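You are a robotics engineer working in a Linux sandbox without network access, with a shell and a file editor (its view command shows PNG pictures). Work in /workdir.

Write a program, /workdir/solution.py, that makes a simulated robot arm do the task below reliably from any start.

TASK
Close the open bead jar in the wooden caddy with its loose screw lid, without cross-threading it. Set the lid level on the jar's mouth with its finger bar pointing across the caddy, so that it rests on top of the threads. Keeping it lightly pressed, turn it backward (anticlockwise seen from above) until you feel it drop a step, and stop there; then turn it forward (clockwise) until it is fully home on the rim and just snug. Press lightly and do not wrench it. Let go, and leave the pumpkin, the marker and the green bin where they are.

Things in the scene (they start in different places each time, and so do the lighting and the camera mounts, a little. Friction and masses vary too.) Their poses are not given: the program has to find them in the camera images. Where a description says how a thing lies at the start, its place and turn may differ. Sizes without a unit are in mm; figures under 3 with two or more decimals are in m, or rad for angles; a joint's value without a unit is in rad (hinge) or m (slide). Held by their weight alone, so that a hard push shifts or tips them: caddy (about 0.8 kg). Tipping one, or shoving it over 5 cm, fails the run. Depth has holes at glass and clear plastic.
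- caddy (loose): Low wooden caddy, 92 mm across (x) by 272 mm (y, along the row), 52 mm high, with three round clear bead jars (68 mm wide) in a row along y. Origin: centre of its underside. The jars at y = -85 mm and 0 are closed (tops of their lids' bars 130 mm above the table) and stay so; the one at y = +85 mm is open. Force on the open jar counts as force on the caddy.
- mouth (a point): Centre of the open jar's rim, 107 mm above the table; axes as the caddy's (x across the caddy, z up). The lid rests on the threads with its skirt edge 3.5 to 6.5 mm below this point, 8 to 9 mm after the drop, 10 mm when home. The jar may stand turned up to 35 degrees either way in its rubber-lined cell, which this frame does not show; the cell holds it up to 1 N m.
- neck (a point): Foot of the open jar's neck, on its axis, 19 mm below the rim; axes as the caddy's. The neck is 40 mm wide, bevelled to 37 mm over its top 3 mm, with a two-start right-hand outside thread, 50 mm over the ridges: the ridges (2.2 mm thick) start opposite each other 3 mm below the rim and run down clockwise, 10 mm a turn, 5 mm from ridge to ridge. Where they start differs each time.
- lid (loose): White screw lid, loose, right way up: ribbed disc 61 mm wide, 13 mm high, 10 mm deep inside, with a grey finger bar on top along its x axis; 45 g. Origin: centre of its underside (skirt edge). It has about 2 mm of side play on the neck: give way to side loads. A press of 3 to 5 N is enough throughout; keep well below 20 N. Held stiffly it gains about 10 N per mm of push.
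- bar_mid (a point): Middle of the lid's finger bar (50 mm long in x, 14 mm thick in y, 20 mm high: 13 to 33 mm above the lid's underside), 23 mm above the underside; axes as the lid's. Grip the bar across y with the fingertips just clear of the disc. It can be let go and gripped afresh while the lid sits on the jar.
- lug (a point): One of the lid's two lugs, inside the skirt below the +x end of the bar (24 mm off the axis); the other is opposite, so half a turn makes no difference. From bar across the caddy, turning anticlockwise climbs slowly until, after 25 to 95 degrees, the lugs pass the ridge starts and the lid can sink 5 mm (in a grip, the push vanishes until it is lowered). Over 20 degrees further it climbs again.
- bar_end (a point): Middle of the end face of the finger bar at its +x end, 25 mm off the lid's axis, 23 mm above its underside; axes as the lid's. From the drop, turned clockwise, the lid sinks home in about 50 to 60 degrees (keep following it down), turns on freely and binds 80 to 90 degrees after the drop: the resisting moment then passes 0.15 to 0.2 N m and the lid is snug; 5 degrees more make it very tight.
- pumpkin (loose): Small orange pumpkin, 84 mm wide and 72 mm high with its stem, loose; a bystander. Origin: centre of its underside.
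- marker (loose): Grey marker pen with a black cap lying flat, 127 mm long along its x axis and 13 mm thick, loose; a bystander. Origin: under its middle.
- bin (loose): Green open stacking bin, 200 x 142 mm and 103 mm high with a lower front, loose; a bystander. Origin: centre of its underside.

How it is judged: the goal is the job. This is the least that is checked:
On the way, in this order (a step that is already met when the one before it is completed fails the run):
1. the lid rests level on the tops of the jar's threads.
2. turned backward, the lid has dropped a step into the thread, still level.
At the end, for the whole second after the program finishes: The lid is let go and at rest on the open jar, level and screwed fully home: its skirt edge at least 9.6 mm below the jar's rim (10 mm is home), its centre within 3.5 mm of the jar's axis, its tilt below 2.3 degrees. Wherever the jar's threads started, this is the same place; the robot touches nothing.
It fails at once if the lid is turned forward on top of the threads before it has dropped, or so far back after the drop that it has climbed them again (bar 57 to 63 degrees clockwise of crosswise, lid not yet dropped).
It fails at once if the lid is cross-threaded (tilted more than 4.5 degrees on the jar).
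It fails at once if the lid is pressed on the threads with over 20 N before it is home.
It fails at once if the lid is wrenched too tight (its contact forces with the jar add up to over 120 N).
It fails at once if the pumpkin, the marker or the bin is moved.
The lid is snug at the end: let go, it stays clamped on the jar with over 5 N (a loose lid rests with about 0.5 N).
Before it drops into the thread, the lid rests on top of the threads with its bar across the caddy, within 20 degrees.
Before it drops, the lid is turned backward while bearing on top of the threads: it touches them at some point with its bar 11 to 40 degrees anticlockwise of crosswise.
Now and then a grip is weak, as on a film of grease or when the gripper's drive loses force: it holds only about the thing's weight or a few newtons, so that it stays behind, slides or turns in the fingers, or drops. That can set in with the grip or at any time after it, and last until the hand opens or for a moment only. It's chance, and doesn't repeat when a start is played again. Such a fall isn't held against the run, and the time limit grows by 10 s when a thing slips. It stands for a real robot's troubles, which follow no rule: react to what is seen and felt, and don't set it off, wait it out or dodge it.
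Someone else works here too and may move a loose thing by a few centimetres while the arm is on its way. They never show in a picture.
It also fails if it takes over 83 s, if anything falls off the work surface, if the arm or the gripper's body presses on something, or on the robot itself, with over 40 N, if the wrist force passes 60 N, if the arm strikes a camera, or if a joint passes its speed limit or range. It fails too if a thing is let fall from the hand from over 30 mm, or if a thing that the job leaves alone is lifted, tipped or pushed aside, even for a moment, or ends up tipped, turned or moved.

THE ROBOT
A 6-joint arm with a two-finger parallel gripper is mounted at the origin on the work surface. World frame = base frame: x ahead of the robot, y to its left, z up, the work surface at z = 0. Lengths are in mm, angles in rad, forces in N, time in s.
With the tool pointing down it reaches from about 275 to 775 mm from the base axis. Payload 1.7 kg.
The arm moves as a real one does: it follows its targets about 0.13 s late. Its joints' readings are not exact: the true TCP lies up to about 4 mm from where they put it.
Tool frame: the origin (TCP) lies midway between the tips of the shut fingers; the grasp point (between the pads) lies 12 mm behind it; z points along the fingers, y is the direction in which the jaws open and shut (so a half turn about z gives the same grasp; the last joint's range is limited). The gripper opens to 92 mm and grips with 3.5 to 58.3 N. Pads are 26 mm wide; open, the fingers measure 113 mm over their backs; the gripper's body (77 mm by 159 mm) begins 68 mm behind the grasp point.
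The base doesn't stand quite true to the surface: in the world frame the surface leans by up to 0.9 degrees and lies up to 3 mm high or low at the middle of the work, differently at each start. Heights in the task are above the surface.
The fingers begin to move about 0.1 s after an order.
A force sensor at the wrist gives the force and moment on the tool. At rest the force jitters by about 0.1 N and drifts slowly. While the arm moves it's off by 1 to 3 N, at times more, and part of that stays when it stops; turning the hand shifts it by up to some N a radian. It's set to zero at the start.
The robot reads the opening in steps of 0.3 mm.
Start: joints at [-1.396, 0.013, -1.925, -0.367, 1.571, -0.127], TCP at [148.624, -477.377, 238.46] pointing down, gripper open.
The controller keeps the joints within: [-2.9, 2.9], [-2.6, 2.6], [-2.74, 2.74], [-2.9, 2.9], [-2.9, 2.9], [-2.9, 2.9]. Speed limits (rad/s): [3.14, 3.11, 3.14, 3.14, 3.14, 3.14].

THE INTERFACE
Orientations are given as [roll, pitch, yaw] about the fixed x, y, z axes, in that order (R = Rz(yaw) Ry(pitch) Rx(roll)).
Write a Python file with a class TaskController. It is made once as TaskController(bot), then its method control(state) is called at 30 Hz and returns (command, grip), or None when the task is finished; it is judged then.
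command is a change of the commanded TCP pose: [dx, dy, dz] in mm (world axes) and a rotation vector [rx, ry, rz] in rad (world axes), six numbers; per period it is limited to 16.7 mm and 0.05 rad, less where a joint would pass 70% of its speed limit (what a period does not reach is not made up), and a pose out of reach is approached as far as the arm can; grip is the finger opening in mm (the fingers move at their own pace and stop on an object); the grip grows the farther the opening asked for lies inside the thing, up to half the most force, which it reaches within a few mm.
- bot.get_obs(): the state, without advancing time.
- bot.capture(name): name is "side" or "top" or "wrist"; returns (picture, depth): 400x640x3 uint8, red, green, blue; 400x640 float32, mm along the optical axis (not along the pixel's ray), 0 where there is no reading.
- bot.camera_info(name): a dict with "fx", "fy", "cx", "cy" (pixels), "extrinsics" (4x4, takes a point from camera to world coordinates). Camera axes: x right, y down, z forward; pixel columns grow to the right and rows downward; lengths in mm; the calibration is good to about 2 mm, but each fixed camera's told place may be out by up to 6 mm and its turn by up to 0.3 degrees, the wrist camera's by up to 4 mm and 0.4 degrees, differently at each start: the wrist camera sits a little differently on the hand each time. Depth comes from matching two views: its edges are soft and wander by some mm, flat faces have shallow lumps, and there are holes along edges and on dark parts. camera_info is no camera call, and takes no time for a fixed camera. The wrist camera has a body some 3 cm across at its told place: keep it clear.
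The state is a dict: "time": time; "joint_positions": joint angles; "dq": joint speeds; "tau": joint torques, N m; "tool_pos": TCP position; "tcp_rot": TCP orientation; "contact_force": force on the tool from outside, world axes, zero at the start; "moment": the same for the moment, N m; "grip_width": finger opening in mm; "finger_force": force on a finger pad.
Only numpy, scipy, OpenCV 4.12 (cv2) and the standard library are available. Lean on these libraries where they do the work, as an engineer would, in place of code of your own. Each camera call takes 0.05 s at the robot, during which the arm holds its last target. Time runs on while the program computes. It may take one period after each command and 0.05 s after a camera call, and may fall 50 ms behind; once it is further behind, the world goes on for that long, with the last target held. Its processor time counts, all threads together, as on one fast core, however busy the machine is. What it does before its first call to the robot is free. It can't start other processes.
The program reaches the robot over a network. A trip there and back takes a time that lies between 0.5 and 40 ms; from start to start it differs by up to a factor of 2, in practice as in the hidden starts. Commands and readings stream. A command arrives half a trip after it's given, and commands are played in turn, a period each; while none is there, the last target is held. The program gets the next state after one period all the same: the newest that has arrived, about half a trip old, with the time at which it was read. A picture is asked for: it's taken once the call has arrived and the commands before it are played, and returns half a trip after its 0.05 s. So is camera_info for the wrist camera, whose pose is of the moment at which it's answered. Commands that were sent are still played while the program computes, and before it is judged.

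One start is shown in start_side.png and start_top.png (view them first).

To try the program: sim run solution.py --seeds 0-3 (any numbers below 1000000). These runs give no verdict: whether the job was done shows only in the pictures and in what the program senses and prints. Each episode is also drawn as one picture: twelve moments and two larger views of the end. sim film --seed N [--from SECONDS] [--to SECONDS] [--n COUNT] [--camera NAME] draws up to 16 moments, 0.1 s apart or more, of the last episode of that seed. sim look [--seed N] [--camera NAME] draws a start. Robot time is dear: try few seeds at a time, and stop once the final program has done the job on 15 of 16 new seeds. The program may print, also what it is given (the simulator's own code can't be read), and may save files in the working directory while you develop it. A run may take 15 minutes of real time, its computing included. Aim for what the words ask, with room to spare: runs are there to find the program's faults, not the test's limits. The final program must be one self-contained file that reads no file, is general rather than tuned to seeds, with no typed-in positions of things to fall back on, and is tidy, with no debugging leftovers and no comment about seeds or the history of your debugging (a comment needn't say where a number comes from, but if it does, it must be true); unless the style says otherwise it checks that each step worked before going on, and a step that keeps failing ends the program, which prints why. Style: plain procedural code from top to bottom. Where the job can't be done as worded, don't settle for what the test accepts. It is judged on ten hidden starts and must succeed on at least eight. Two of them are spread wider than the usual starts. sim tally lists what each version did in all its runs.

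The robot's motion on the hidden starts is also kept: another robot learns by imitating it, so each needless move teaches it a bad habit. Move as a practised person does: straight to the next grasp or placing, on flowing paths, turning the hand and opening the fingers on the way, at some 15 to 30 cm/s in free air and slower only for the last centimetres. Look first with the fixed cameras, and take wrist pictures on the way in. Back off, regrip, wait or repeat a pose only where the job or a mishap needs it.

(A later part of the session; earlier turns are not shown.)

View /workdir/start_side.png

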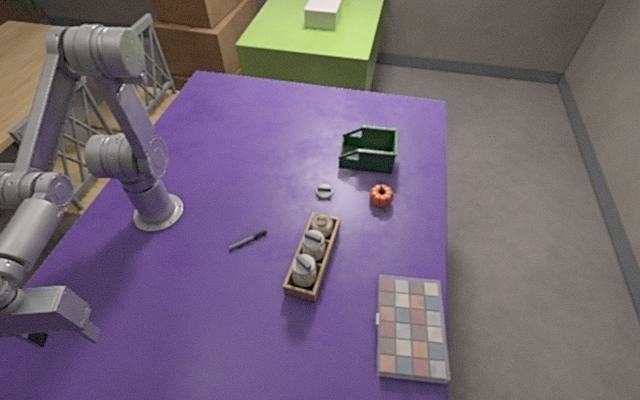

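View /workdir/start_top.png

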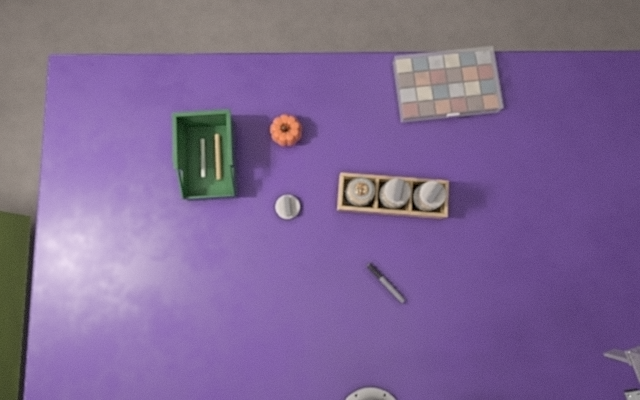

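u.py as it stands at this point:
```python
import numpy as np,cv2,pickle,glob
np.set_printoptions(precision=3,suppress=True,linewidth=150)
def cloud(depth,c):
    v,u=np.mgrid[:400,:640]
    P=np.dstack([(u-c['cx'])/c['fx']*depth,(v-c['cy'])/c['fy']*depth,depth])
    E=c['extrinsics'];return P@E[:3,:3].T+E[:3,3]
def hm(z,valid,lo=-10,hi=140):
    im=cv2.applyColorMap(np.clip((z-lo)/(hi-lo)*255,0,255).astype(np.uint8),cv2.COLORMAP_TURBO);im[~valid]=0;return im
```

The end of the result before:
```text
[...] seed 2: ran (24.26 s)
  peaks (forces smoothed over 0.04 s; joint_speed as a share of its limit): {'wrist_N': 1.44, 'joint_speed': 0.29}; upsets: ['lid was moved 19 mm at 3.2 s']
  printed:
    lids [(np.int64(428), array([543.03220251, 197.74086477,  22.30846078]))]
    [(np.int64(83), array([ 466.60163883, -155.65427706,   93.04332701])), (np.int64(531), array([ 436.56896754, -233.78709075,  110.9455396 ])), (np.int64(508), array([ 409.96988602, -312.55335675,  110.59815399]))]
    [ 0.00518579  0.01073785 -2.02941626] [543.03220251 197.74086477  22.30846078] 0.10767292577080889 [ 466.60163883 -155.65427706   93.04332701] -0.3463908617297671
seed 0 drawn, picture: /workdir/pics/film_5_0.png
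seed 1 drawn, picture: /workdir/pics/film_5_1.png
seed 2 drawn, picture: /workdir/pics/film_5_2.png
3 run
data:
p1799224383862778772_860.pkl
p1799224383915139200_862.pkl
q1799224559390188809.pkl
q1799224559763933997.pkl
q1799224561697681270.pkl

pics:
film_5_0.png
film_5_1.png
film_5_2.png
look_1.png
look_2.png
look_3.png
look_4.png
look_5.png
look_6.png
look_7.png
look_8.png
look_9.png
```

```bash
cd /workdir; cat > v.py <<'E'
from u import *
import sys
f=sorted(glob.glob('data/q*'))
log,pics=pickle.load(open(f[int(sys.argv[1])],'rb'))
T=[]
for p in pics:
    if p['tag'] in sys.argv[2:]:
        P=cloud(p['D'],p['c']);im=p['im'][...,::-1].copy();cv2.putText(im,p['tag'],(5,20),0,.7,(255,255,255),2)
        T.append(np.hstack([im,hm(P[...,2],p['D']>0,-10,180)])[:, :])
T=[t for t in T]
if len(T)%2:T.append(T[0]*0)
cv2.imwrite('m.png',np.vstack([np.hstack(T[i:i+2]) for i in range(0,len(T),2)]))
E
python3 v.py 0 mv90 l170 l70 l18 grip up j_y70 j_d j_x45 j_0
```

View /workdir/m.png

View /workdir/pics/film_5_1.png

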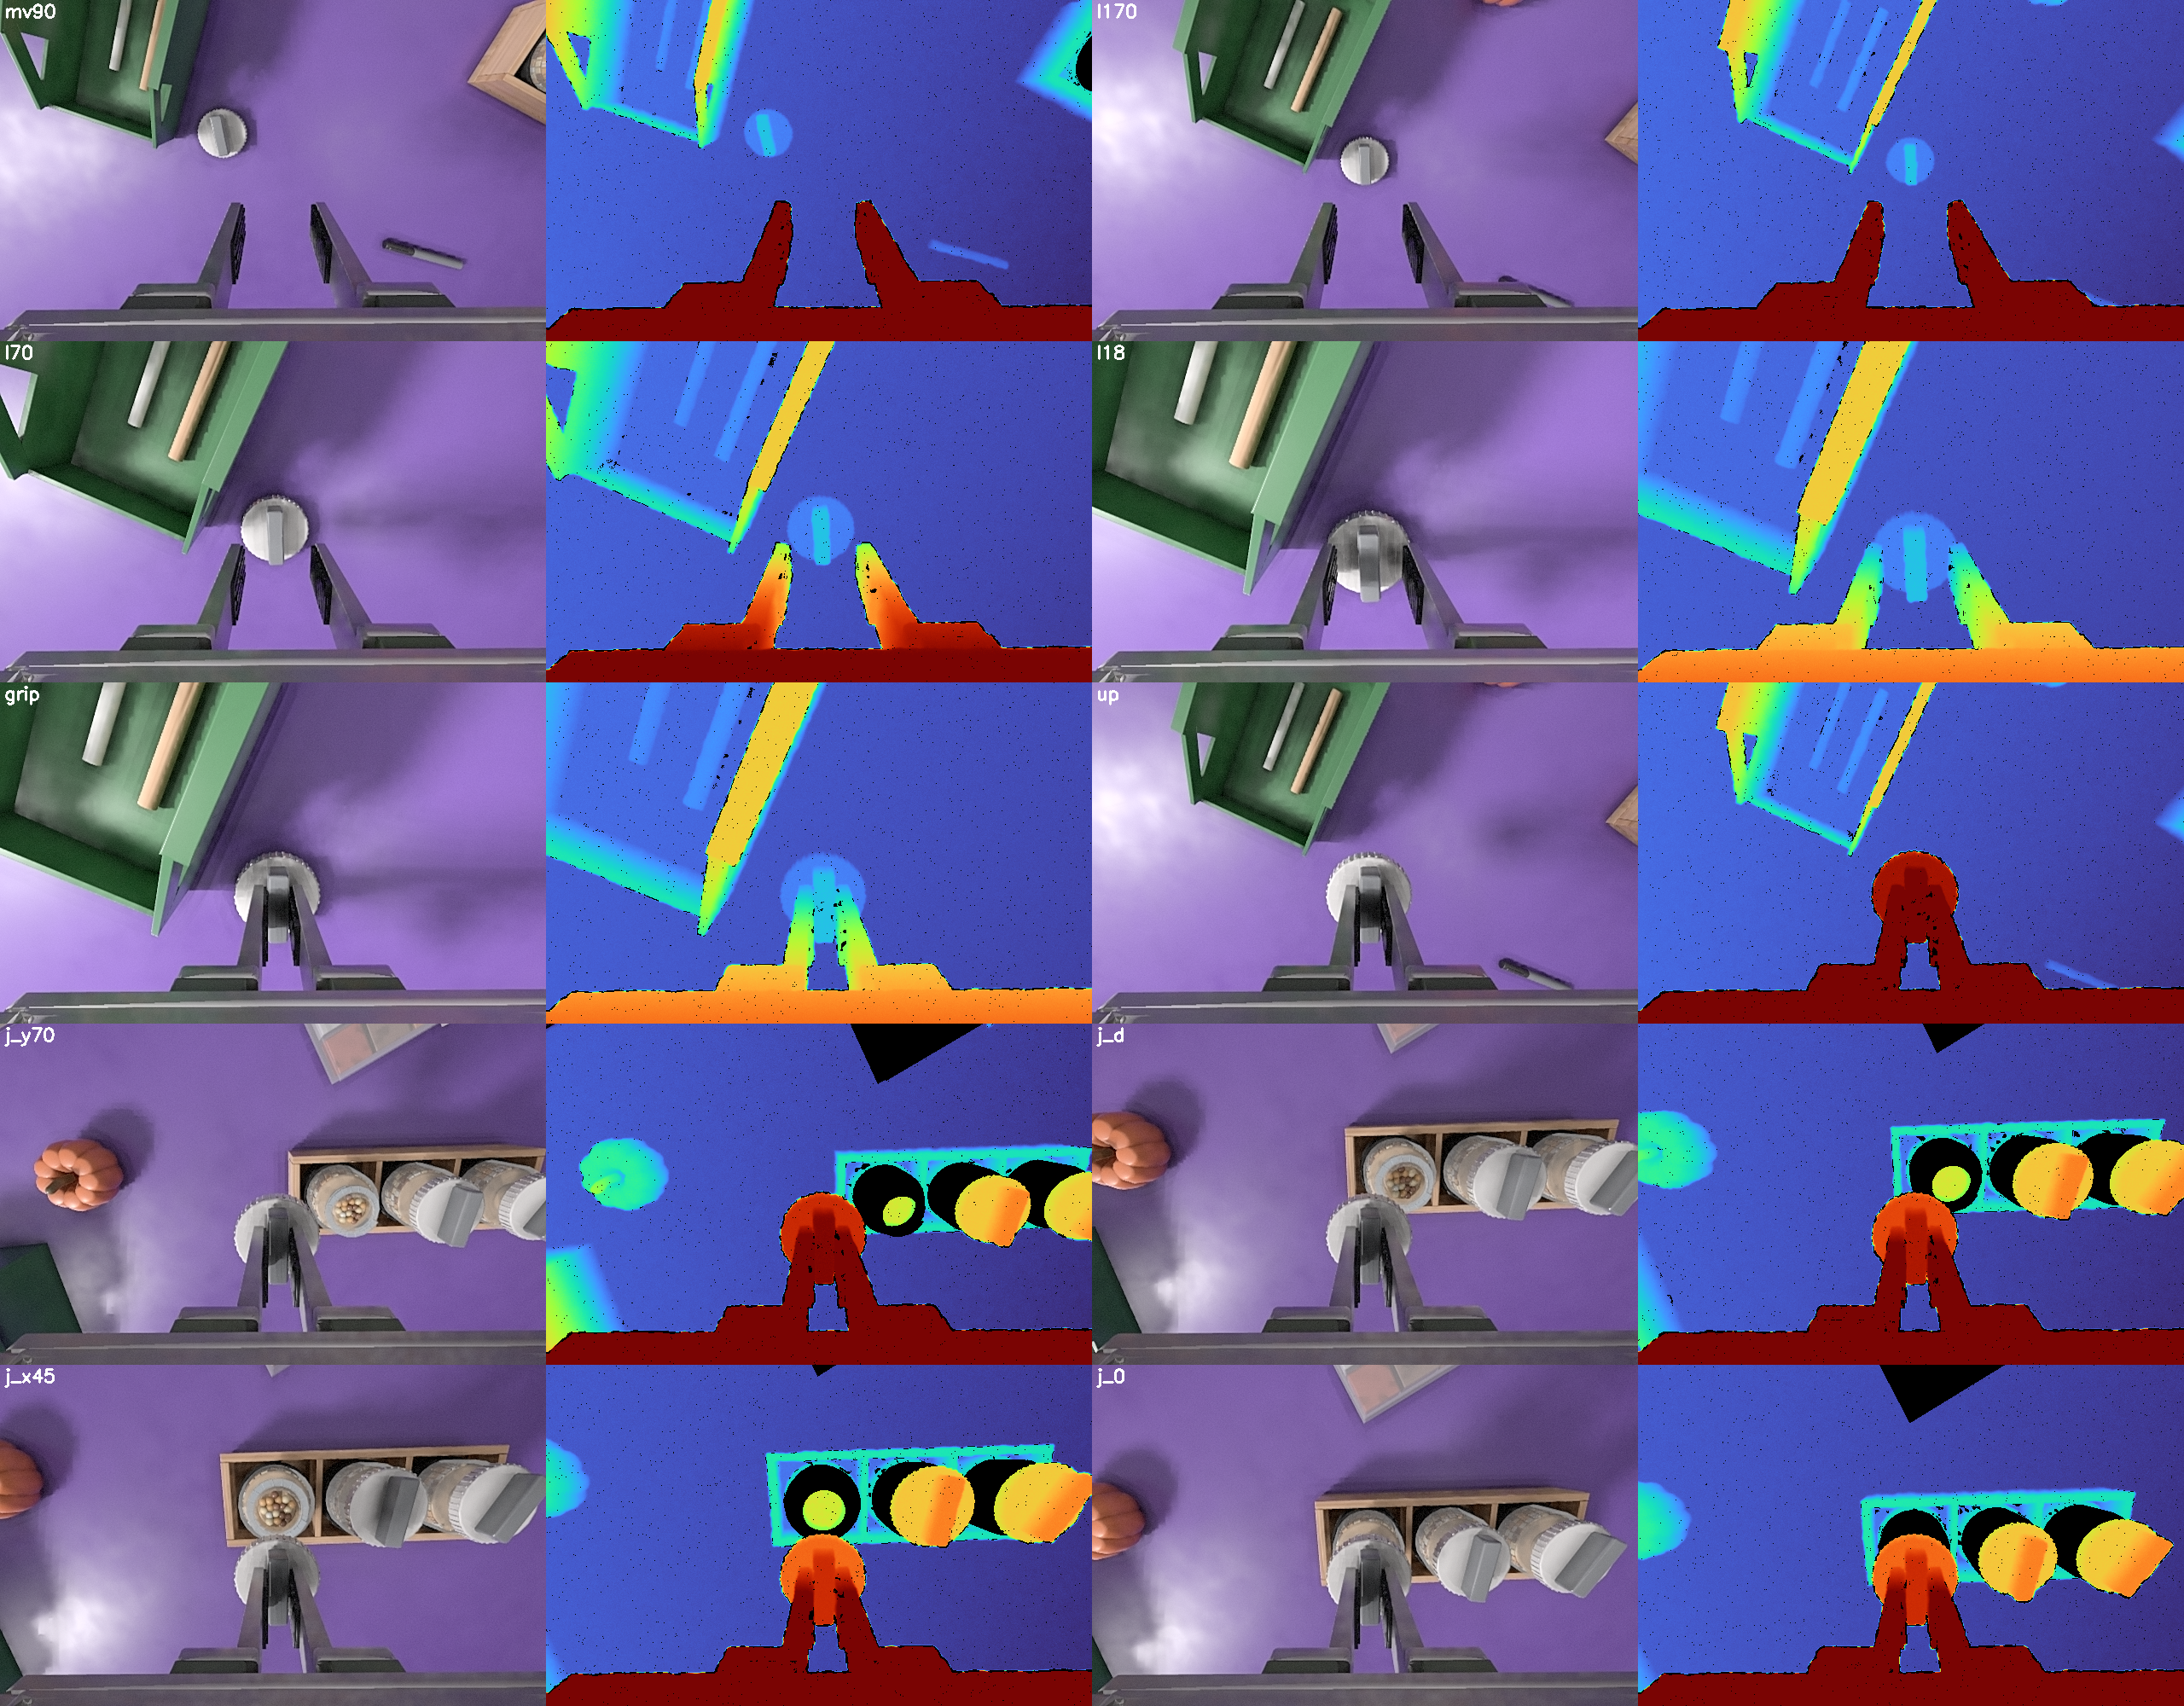

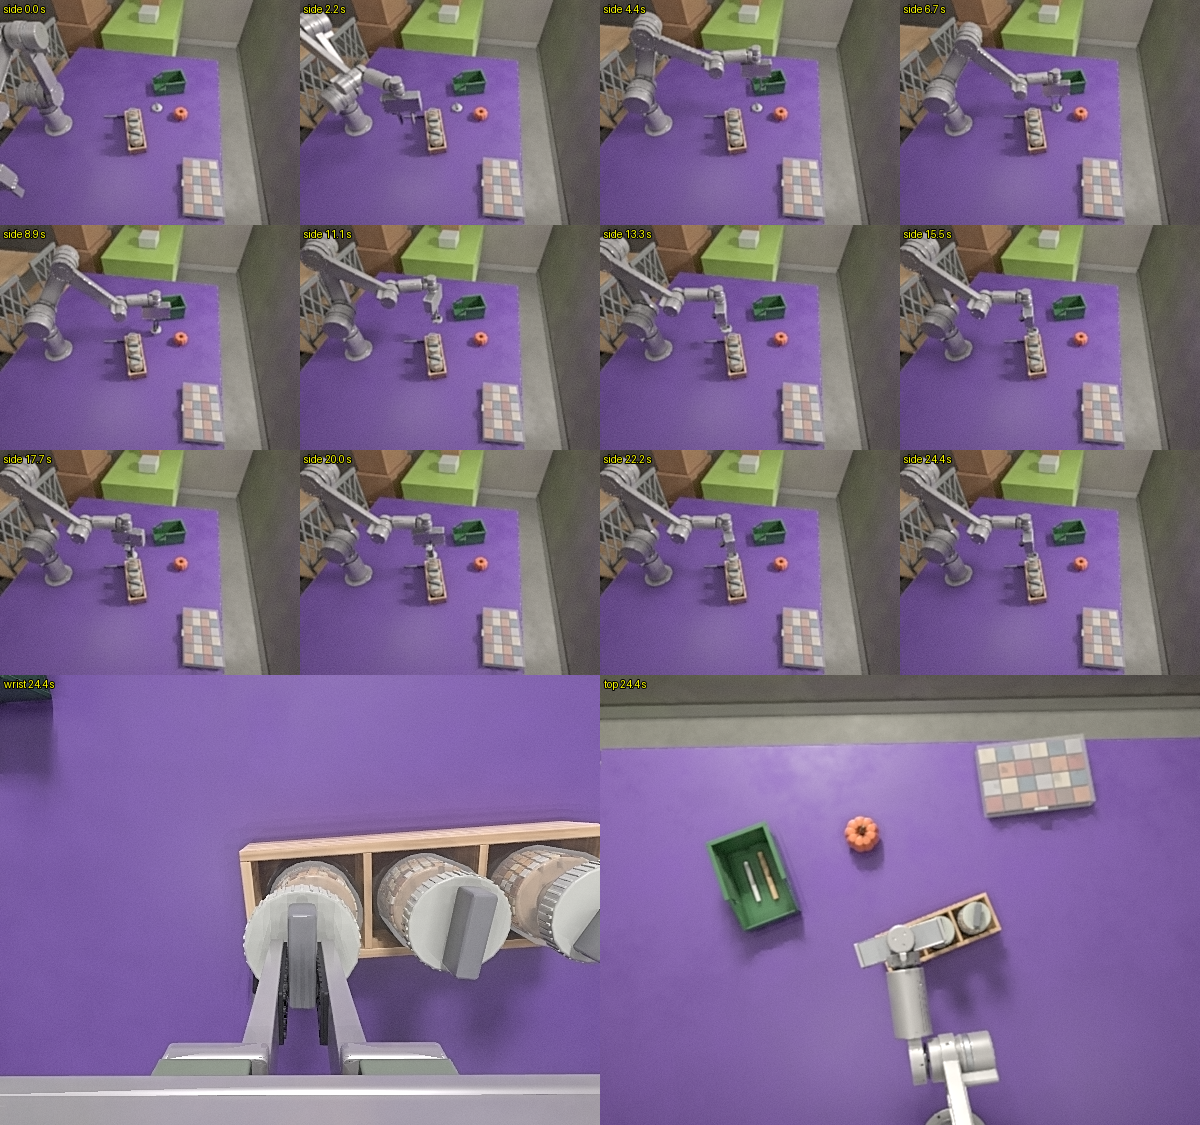

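```bash
cd /workdir; cat > a.py <<'E'
from u import *
from scipy.spatial.transform import Rotation as Rot
f=sorted(glob.glob('data/q*'))
rows=[]
for k in range(3):
    log,pics=pickle.load(open(f[k],'rb'));print('==',k)
    pp={p['tag']:p for p in pics}
    for p in pics:
        if p['tag'] in('top','side','side2'):continue
        o=p['o2'];Rt=Rot.from_euler('xyz',o['tcp_rot']).as_matrix();E=p['c']['extrinsics']
        print(p['tag'],'%.3f %.3f %.3f'%(p['t0'],p['o']['time'],o['time']),Rt.T@(E[:3,3]-o['tool_pos']),o['contact_force'],o['moment'],o['grip_width'],o['finger_force'])
    row=[]
    for t in('start','l18','up','j_y70'):
        p=pp[t];o=p['o2'];Rt=Rot.from_euler('xyz',o['tcp_rot']).as_matrix()
        P=(cloud(p['D'],p['c'])-o['tool_pos'])@Rt
        x0,y0,w,h=(220,190,220,180) if t!='j_y70' else (340,140,220,180)
        a=p['im'][y0:y0+h,x0:x0+w,::-1];b=(hm(-P[...,2],p['D']>0,-30,40) if t!='j_y70' else hm(cloud(p['D'],p['c'])[...,2],p['D']>0,85,140))[y0:y0+h,x0:x0+w]
        row.append(np.vstack([a,b]))
    rows.append(cv2.resize(np.hstack(row),None,fx=2,fy=2,interpolation=cv2.INTER_NEAREST))
cv2.imwrite('m.png',np.vstack(rows[:2]))
log,pics=pickle.load(open(f[0],'rb'))
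for s in log[::10]:print('%.2f'%s['time'],s['tool_pos'],s['tcp_rot'],s['contact_force'],s['moment'],s['grip_width'],round(s['finger_force'],1))
E
python3 a.py
```

View /workdir/m.png

```text
== 0
start 0.000 0.167 0.175 [  80.677   -3.187 -160.63 ] [0.036 0.061 0.002] [ 0.002 -0.001 -0.003] 91.793 0.0
mv60 2.175 2.233 2.242 [  80.676   -3.207 -160.615] [0.06  0.932 0.343] [ 0.136 -0.045  0.004] 45.149 0.0
mv75 2.742 2.808 2.817 [  79.95    -0.747 -160.83 ] [-0.289  1.3   -0.089] [ 0.132 -0.021  0.015] 45.149 0.0
mv90 3.317 3.375 3.383 [  80.669   -3.212 -160.629] [-1.085  0.16  -0.508] [0.073 0.009 0.014] 45.149 0.0
l170 4.383 4.442 4.450 [  80.677   -3.213 -160.629] [-1.379 -0.523 -0.143] [0.    0.03  0.013] 45.149 0.0
dn12 4.850 4.917 4.925 [  80.716   -3.219 -162.114] [-1.026 -0.524 -0.115] [0.011 0.017 0.007] 45.149 0.0
l70 5.825 5.883 5.892 [  80.681   -3.203 -160.637] [-1.481 -0.729  0.007] [-0.013  0.038  0.011] 45.149 0.0
l18 7.292 7.350 7.358 [  80.678   -3.211 -160.624] [-1.337 -0.696 -0.01 ] [-0.001  0.047  0.012] 45.149 0.0
grip 8.358 8.425 8.433 [  80.675   -3.21  -160.63 ] [-1.522 -0.798  0.79 ] [0.002 0.071 0.013] 13.754000000000001 29.106813669204712
up 9.833 9.892 9.900 [  80.674   -3.206 -160.634] [-1.462 -0.704 -0.448] [-0.008  0.037  0.017] 13.754000000000001 29.09955471754074
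j_y70 11.800 11.858 11.867 [  80.674   -3.197 -160.683] [-1.121 -0.207 -0.24 ] [ 0.013  0.023 -0.001] 13.754000000000001 29.099359810352325
j_d 12.867 12.933 12.942 [  80.683   -3.225 -160.623] [-0.837 -0.082 -0.377] [0.009 0.016 0.002] 13.754000000000001 29.099535942077637
j_x45 13.942 14.000 14.008 [  80.679   -3.207 -160.647] [-0.935 -0.072 -0.279] [0.014 0.017 0.003] 13.754000000000001 29.099476039409637
j_0 15.008 15.067 15.075 [  80.661   -3.206 -160.64 ] [-1.021 -0.099 -0.217] [0.012 0.018 0.01 ] 13.754000000000001 29.099299013614655
j_rot 19.033 19.092 19.100 [  80.684   -3.207 -160.618] [-0.874 -1.893 -0.349] [-0.035  0.034  0.023] 13.754000000000001 29.09918636083603
== 1
start 0.000 0.167 0.167 [  80.682   -3.199 -160.632] [-0.016  0.051 -0.003] [-0.001 -0.    -0.002] 91.793 0.0
mv60 2.167 2.225 2.233 [  80.54    -0.437 -160.874] [ 0.532  2.042 -0.32 ] [ 0.126 -0.079  0.   ] 45.149 0.0
mv75 2.733 2.792 2.800 [  80.676   -3.217 -160.607] [ 0.048  1.324 -0.931] [ 0.115 -0.06   0.006] 45.149 0.0
mv90 3.300 3.358 3.367 [  80.684   -3.218 -160.63 ] [0.264 0.674 0.282] [ 0.084 -0.039 -0.007] 45.149 0.0
l170 4.367 4.433 4.433 [  80.682   -3.212 -160.62 ] [0.063 0.105 0.136] [ 0.014 -0.015  0.006] 45.149 0.0
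dn12 4.833 4.892 4.900 [  80.72    -3.217 -162.14 ] [-0.022  0.127 -0.321] [ 0.022 -0.029 -0.003] 45.149 0.0
l70 5.800 5.858 5.867 [  80.691   -3.22  -160.634] [-0.192  0.204  0.204] [ 0.018 -0.012  0.001] 45.149 0.0
l18 7.267 7.325 7.333 [  80.674   -3.231 -160.611] [-0.095  0.308  0.055] [ 0.015 -0.014  0.004] 45.149 0.0
grip 8.333 8.400 8.400 [  80.683   -3.227 -160.629] [-0.097  0.169  0.025] [ 0.008 -0.009  0.004] 13.754000000000001 29.107582569122314
up 9.800 9.858 9.858 [  80.682   -3.21  -160.622] [ 0.005  0.249 -0.464] [ 0.021 -0.003 -0.009] 14.052999999999999 14.304784834384918
j_y70 11.758 11.817 11.825 [  80.677   -3.231 -160.628] [ 0.037  0.108 -0.384] [ 0.015 -0.011 -0.005] 14.052999999999999 14.30476650595665
j_d 12.825 12.883 12.892 [  80.69    -3.215 -160.629] [-0.023  0.473 -0.276] [ 0.012  0.01  -0.003] 14.052999999999999 14.304788410663605
j_x45 13.892 13.950 13.958 [  80.678   -3.217 -160.611] [ 0.371  0.545 -0.47 ] [0.015 0.002 0.01 ] 14.052999999999999 14.30473878979683
j_0 14.958 15.025 15.025 [  80.681   -3.208 -160.613] [-0.206  0.213 -0.544] [ 0.014 -0.004 -0.014] 14.052999999999999 14.30480808019638
j_rot 18.983 19.050 19.050 [  80.679   -3.21  -160.617] [-0.424  0.36  -0.484] [ 0.018  0.001 -0.   ] 14.052999999999999 14.304652512073517
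== 2
start 0.000 0.175 0.183 [  80.681   -3.204 -160.636] [0.068 0.054 0.041] [-0.008 -0.    -0.005] 91.793 0.0
mv60 2.183 2.250 2.258 [  82.394   -1.448 -160.891] [1.781 2.321 0.145] [ 0.143 -0.073  0.009] 45.149 0.0
mv75 2.758 2.825 2.833 [  82.187   -1.691 -160.861] [0.921 1.413 0.273] [ 0.121 -0.057 -0.005] 45.149 0.0
mv90 3.333 3.400 3.408 [  81.677   -2.238 -160.771] [0.95  0.691 0.207] [ 0.087 -0.027  0.005] 45.149 0.0
l170 4.408 4.467 4.475 [  80.683   -3.213 -160.63 ] [-0.115  0.034 -0.037] [ 0.005 -0.002  0.   ] 45.149 0.0
dn12 4.875 4.933 4.942 [  80.681   -3.206 -160.615] [ 0.357  0.061 -0.014] [ 0.006 -0.021 -0.001] 45.149 0.0
l70 5.842 5.908 5.917 [  80.669   -3.203 -160.62 ] [-0.137 -0.22   0.024] [ 0.008 -0.006 -0.003] 45.149 0.0
l18 7.317 7.383 7.392 [  80.688   -3.212 -160.623] [-1.263 -0.666  6.466] [-0.045  0.11  -0.005] 44.85 3.177695693448186
grip 8.392 8.458 8.467 [  80.686   -3.212 -160.626] [-0.253 -0.169  5.447] [-0.044  0.256  0.003] 13.754000000000001 33.27920752555656
up 9.867 9.925 9.933 [  80.684   -3.208 -160.621] [ 0.156  0.337 -0.441] [ 0.009 -0.002  0.004] 13.754000000000001 31.81436277283865
j_y70 11.833 11.892 11.908 [  80.685   -3.233 -160.639] [ 0.275  1.199 -0.386] [ 0.02  -0.011  0.019] 13.754000000000001 31.81409997490846
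j_d 12.908 12.975 12.983 [  80.69    -3.189 -160.634] [ 0.283  1.294 -0.308] [ 0.036 -0.01   0.024] 13.754000000000001 31.81483501949515
j_x45 13.983 14.050 14.058 [  80.679   -3.212 -160.607] [ 0.369  1.443 -0.72 ] [ 0.02  -0.009  0.019] 13.754000000000001 31.81375623648364
j_0 15.058 15.125 15.133 [  80.679   -3.213 -160.611] [ 0.162  1.01  -0.249] [0.029 0.012 0.03 ] 13.754000000000001 31.814288274390492
j_rot 19.092 19.150 19.158 [  80.677   -3.199 -160.632] [-0.834  1.063 -0.457] [0.03  0.013 0.017] 13.754000000000001 31.814982722271452
0.00 [ 148.578 -477.144  237.972] [-3.141  0.001 -1.269] [0. 0. 0.] [-0.    -0.001  0.   ] 91.793 0.0
0.51 [ 152.022 -469.6    238.245] [-3.142  0.    -1.256] [-0.52  -0.143 -0.207] [-0.029  0.017  0.002] 49.036 0.0
0.84 [ 174.142 -425.594  234.647] [-3.142  0.001 -1.177] [-0.395 -0.638 -0.056] [-0.023  0.009  0.001] 45.149 0.0
1.18 [ 210.677 -353.534  230.069] [ 3.141 -0.004 -1.044] [-0.333 -0.736 -0.069] [ 0.004  0.016 -0.005] 45.149 0.0
1.51 [ 257.88  -258.921  223.267] [ 3.141 -0.005 -0.875] [ 0.025  0.204 -0.439] [-0.005  0.014 -0.002] 45.149 0.0
1.84 [ 311.052 -150.351  215.039] [-3.141 -0.004 -0.68 ] [-0.674 -0.067 -0.89 ] [0.01  0.03  0.004] 45.149 0.0
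2.17 [365.878 -36.771 206.761] [-3.14  -0.006 -0.475] [-1.832 -0.155 -0.029] [0.009 0.033 0.01 ] 45.149 0.0
2.58 [420.27   73.455 199.436] [-3.14  -0.005 -0.276] [-1.478 -0.518  0.239] [0.002 0.021 0.008] 45.149 0.0
2.98 [469.566 175.457 191.014] [-3.141 -0.002 -0.093] [-1.794 -1.705  0.073] [-0.053  0.086  0.014] 45.149 0.0
3.32 [509.379 252.721 187.055] [-3.139 -0.007  0.043] [-0.701 -1.504 -0.235] [0.012 0.05  0.019] 45.149 0.0
3.72 [535.137 304.858 183.682] [-3.139 -0.008  0.136] [-1.438 -0.574 -0.153] [0.018 0.03  0.017] 45.149 0.0
4.05 [543.206 321.117 179.735] [-3.141 -0.003  0.165] [-1.383 -0.603 -0.182] [0.001 0.037 0.01 ] 45.149 0.0
4.38 [543.681 321.306 179.021] [-3.141 -0.002  0.165] [-1.403 -0.72  -0.117] [0.    0.028 0.012] 45.149 0.0
4.78 [545.02  322.229 163.613] [-3.14  -0.006  0.166] [-1.633 -0.976  0.214] [-0.007  0.05   0.02 ] 45.149 0.0
5.19 [544.692 322.105 105.752] [-3.141 -0.004  0.166] [-1.529 -1.552 -0.051] [0.008 0.028 0.015] 45.149 0.0
5.53 [543.651 321.615  78.814] [ 3.141 -0.     0.166] [-1.288 -0.952  0.255] [-0.003  0.023  0.011] 45.149 0.0
5.92 [543.709 321.667  78.84 ] [ 3.142 -0.001  0.166] [-1.192 -0.627  0.037] [-0.004  0.038  0.016] 45.149 0.0
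6.26 [544.119 321.78   71.867] [-3.141 -0.003  0.166] [-1.701 -0.919  0.283] [-0.002  0.03   0.013] 45.149 0.0
6.59 [543.529 321.526  46.612] [ 3.141 -0.001  0.166] [-1.478 -0.722 -0.271] [0.006 0.037 0.013] 45.149 0.0
6.92 [543.278 321.411  27.753] [3.141 0.    0.166] [-1.598 -0.394  0.046] [-0.002  0.039  0.013] 45.149 0.0
7.26 [543.518 321.529  26.648] [ 3.141 -0.001  0.166] [-1.547 -0.672  0.108] [-0.01   0.035  0.012] 45.149 0.0
7.66 [543.578 321.553  26.707] [ 3.141 -0.001  0.166] [-1.661 -0.943  1.242] [-0.05   0.099  0.018] 13.754000000000001 29.1
7.99 [543.599 321.553  26.723] [ 3.141 -0.001  0.166] [-1.471 -0.796  0.722] [0.014 0.062 0.019] 13.754000000000001 29.1
8.32 [543.61  321.545  26.731] [ 3.141 -0.001  0.166] [-1.464 -0.933  0.715] [0.003 0.069 0.016] 13.754000000000001 29.1
8.73 [541.819 320.709  34.875] [3.139 0.007 0.166] [-0.721 -0.595 -0.987] [0.002 0.02  0.01 ] 13.754000000000001 29.1
9.07 [542.876 321.21  101.608] [3.14  0.003 0.166] [-1.793 -1.178 -0.34 ] [-0.007  0.039  0.011] 13.754000000000001 29.1
9.40 [543.854 321.675 166.6  ] [ 3.142 -0.002  0.166] [-1.776 -0.853  0.492] [-0.002  0.039  0.006] 13.754000000000001 29.1
9.73 [543.177 321.36  177.23 ] [3.141 0.001 0.166] [-1.368 -0.778 -0.564] [-0.01   0.037  0.023] 13.754000000000001 29.1
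10.13 [546.059 317.151 179.303] [ 3.142 -0.002  0.158] [-1.149  0.269 -0.797] [0.066 0.049 0.009] 13.754000000000001 29.1
10.47 [570.582 256.151 176.184] [ 3.141 -0.     0.046] [-0.835  0.329 -0.355] [0.043 0.044 0.005] 13.754000000000001 29.1
10.80 [609.807 158.585 174.691] [-3.141 -0.004 -0.135] [-2.159 -1.453 -0.185] [0.007 0.036 0.008] 13.754000000000001 29.1
11.13 [649.237  63.61  171.217] [-3.14  -0.007 -0.31 ] [-1.209 -0.96  -0.178] [-0.013  0.016 -0.003] 13.754000000000001 29.1
11.47 [670.076  12.791 166.694] [-3.141 -0.003 -0.405] [-0.865 -0.78  -0.988] [-0.045  0.01   0.01 ] 13.754000000000001 29.1
11.80 [671.116  10.774 166.044] [-3.142 -0.002 -0.409] [-0.75   0.042 -0.186] [ 0.021  0.014 -0.002] 13.754000000000001 29.1
12.20 [658.517   3.278 158.936] [ 3.14   0.005 -0.411] [-0.579 -0.287  0.009] [0.015 0.006 0.007] 13.754000000000001 29.1
12.53 [629.115 -13.211 153.219] [ 3.14   0.005 -0.412] [-1.277  0.301 -0.361] [-0.01   0.05   0.011] 13.754000000000001 29.1
12.87 [628.023 -14.38  154.844] [ 3.141 -0.    -0.41 ] [-0.89  -0.099 -0.351] [0.009 0.016 0.007] 13.754000000000001 29.1
13.28 [620.4   -20.645 152.141] [ 3.142 -0.001 -0.41 ] [-0.964  0.126 -0.882] [0.005 0.011 0.001] 13.754000000000001 29.1
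13.61 [602.919 -35.115 145.537] [ 3.141 -0.    -0.411] [-1.048 -0.212 -0.475] [-0.02   0.041 -0.002] 13.754000000000001 29.1
13.94 [602.366 -36.026 145.482] [-3.142 -0.002 -0.41 ] [-0.865 -0.135 -0.301] [0.011 0.008 0.001] 13.754000000000001 29.1
14.34 [614.232 -41.051 147.779] [-3.14  -0.006 -0.41 ] [-1.195 -0.058 -0.162] [0.018 0.036 0.007] 13.754000000000001 29.1
14.68 [641.939 -53.289 146.384] [-3.141 -0.005 -0.411] [-0.514 -0.186 -0.481] [ 0.005 -0.013  0.013] 13.754000000000001 29.1
15.01 [643.142 -53.92  145.439] [-3.142 -0.002 -0.41 ] [-1.244 -0.128 -0.245] [0.02  0.022 0.003] 13.754000000000001 29.1
15.47 [643.295 -53.932 144.894] [ 3.141 -0.001 -0.391] [-1.063 -0.223 -0.388] [0.012 0.031 0.004] 13.754000000000001 29.1
15.80 [643.297 -53.952 144.852] [ 3.141 -0.001 -0.299] [-1.075  0.03  -0.424] [0.01  0.022 0.008] 13.754000000000001 29.1
16.13 [643.31  -53.902 144.862] [ 3.141 -0.001 -0.144] [-1.198 -0.37  -0.454] [-0.001  0.032  0.004] 13.754000000000001 29.1
16.47 [643.314 -53.864 144.86 ] [ 3.141 -0.001  0.058] [-1.561 -0.612 -0.178] [-0.003  0.024  0.012] 13.754000000000001 29.1
16.80 [643.329 -53.798 144.865] [ 3.141 -0.001  0.288] [-1.157 -0.726 -0.207] [-0.012  0.037  0.013] 13.754000000000001 29.1
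17.13 [643.343 -53.735 144.868] [ 3.141 -0.001  0.529] [-1.467 -0.932  0.28 ] [-0.017  0.039  0.026] 13.754000000000001 29.1
17.47 [643.291 -53.665 144.835] [ 3.141 -0.001  0.764] [-1.256 -1.658 -0.541] [-0.024  0.04   0.018] 13.754000000000001 29.1
17.80 [643.33  -53.635 144.901] [ 3.141 -0.001  0.975] [-1.18  -1.392  0.   ] [-0.016  0.041  0.017] 13.754000000000001 29.1
18.13 [643.338 -53.651 144.931] [ 3.141 -0.001  1.144] [-1.427 -1.688 -0.283] [-0.016  0.036  0.026] 13.754000000000001 29.1
18.47 [643.339 -53.79  144.97 ] [ 3.141 -0.001  1.254] [-0.977 -1.972 -0.498] [-0.033  0.032  0.023] 13.754000000000001 29.1
18.80 [643.331 -54.01  144.984] [ 3.141 -0.001  1.289] [-1.144 -1.771 -0.487] [-0.036  0.027  0.023] 13.754000000000001 29.1
19.20 [643.265 -54.031 144.651] [-3.141 -0.001  1.29 ] [-0.884 -2.044 -0.326] [-0.031  0.034  0.014] 13.754000000000001 29.1
19.53 [643.276 -54.002 144.662] [-3.141 -0.001  1.251] [-1.147 -1.818 -0.356] [-0.035  0.026  0.015] 13.754000000000001 29.1
19.87 [643.277 -54.005 144.66 ] [-3.141 -0.001  1.138] [-1.43  -2.208 -0.526] [-0.03   0.032  0.019] 13.754000000000001 29.1
20.20 [643.276 -54.025 144.677] [-3.141 -0.001  0.967] [-1.232 -1.785 -0.1  ] [-0.026  0.041  0.016] 13.754000000000001 29.1
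20.53 [643.277 -54.027 144.666] [-3.141 -0.001  0.755] [-1.253 -1.387 -0.204] [-0.017  0.034  0.019] 13.754000000000001 29.1
20.87 [643.283 -54.018 144.674] [-3.141 -0.001  0.52 ] [-1.327 -1.052 -0.415] [-0.016  0.037  0.004] 13.754000000000001 29.1
21.20 [643.277 -54.021 144.659] [-3.141 -0.     0.279] [-1.292 -0.767  0.097] [0.003 0.037 0.017] 13.754000000000001 29.1
21.53 [643.275 -54.021 144.666] [-3.14  -0.     0.049] [-1.721 -0.159 -0.193] [-0.004  0.028  0.011] 13.754000000000001 29.1
21.87 [643.278 -54.015 144.657] [-3.14   0.    -0.151] [-0.939 -0.281  0.25 ] [-0.002  0.028  0.005] 13.754000000000001 29.1
22.20 [643.275 -54.008 144.658] [-3.14   0.    -0.305] [-1.029 -0.043 -0.492] [0.005 0.02  0.006] 13.754000000000001 29.1
22.53 [643.244 -54.165 144.66 ] [-3.141  0.    -0.393] [-0.855  0.051 -0.29 ] [0.012 0.009 0.008] 13.754000000000001 29.1
22.87 [643.259 -54.323 144.701] [ 3.141 -0.    -0.411] [-0.541  0.202 -0.343] [0.016 0.018 0.005] 13.754000000000001 29.1
```

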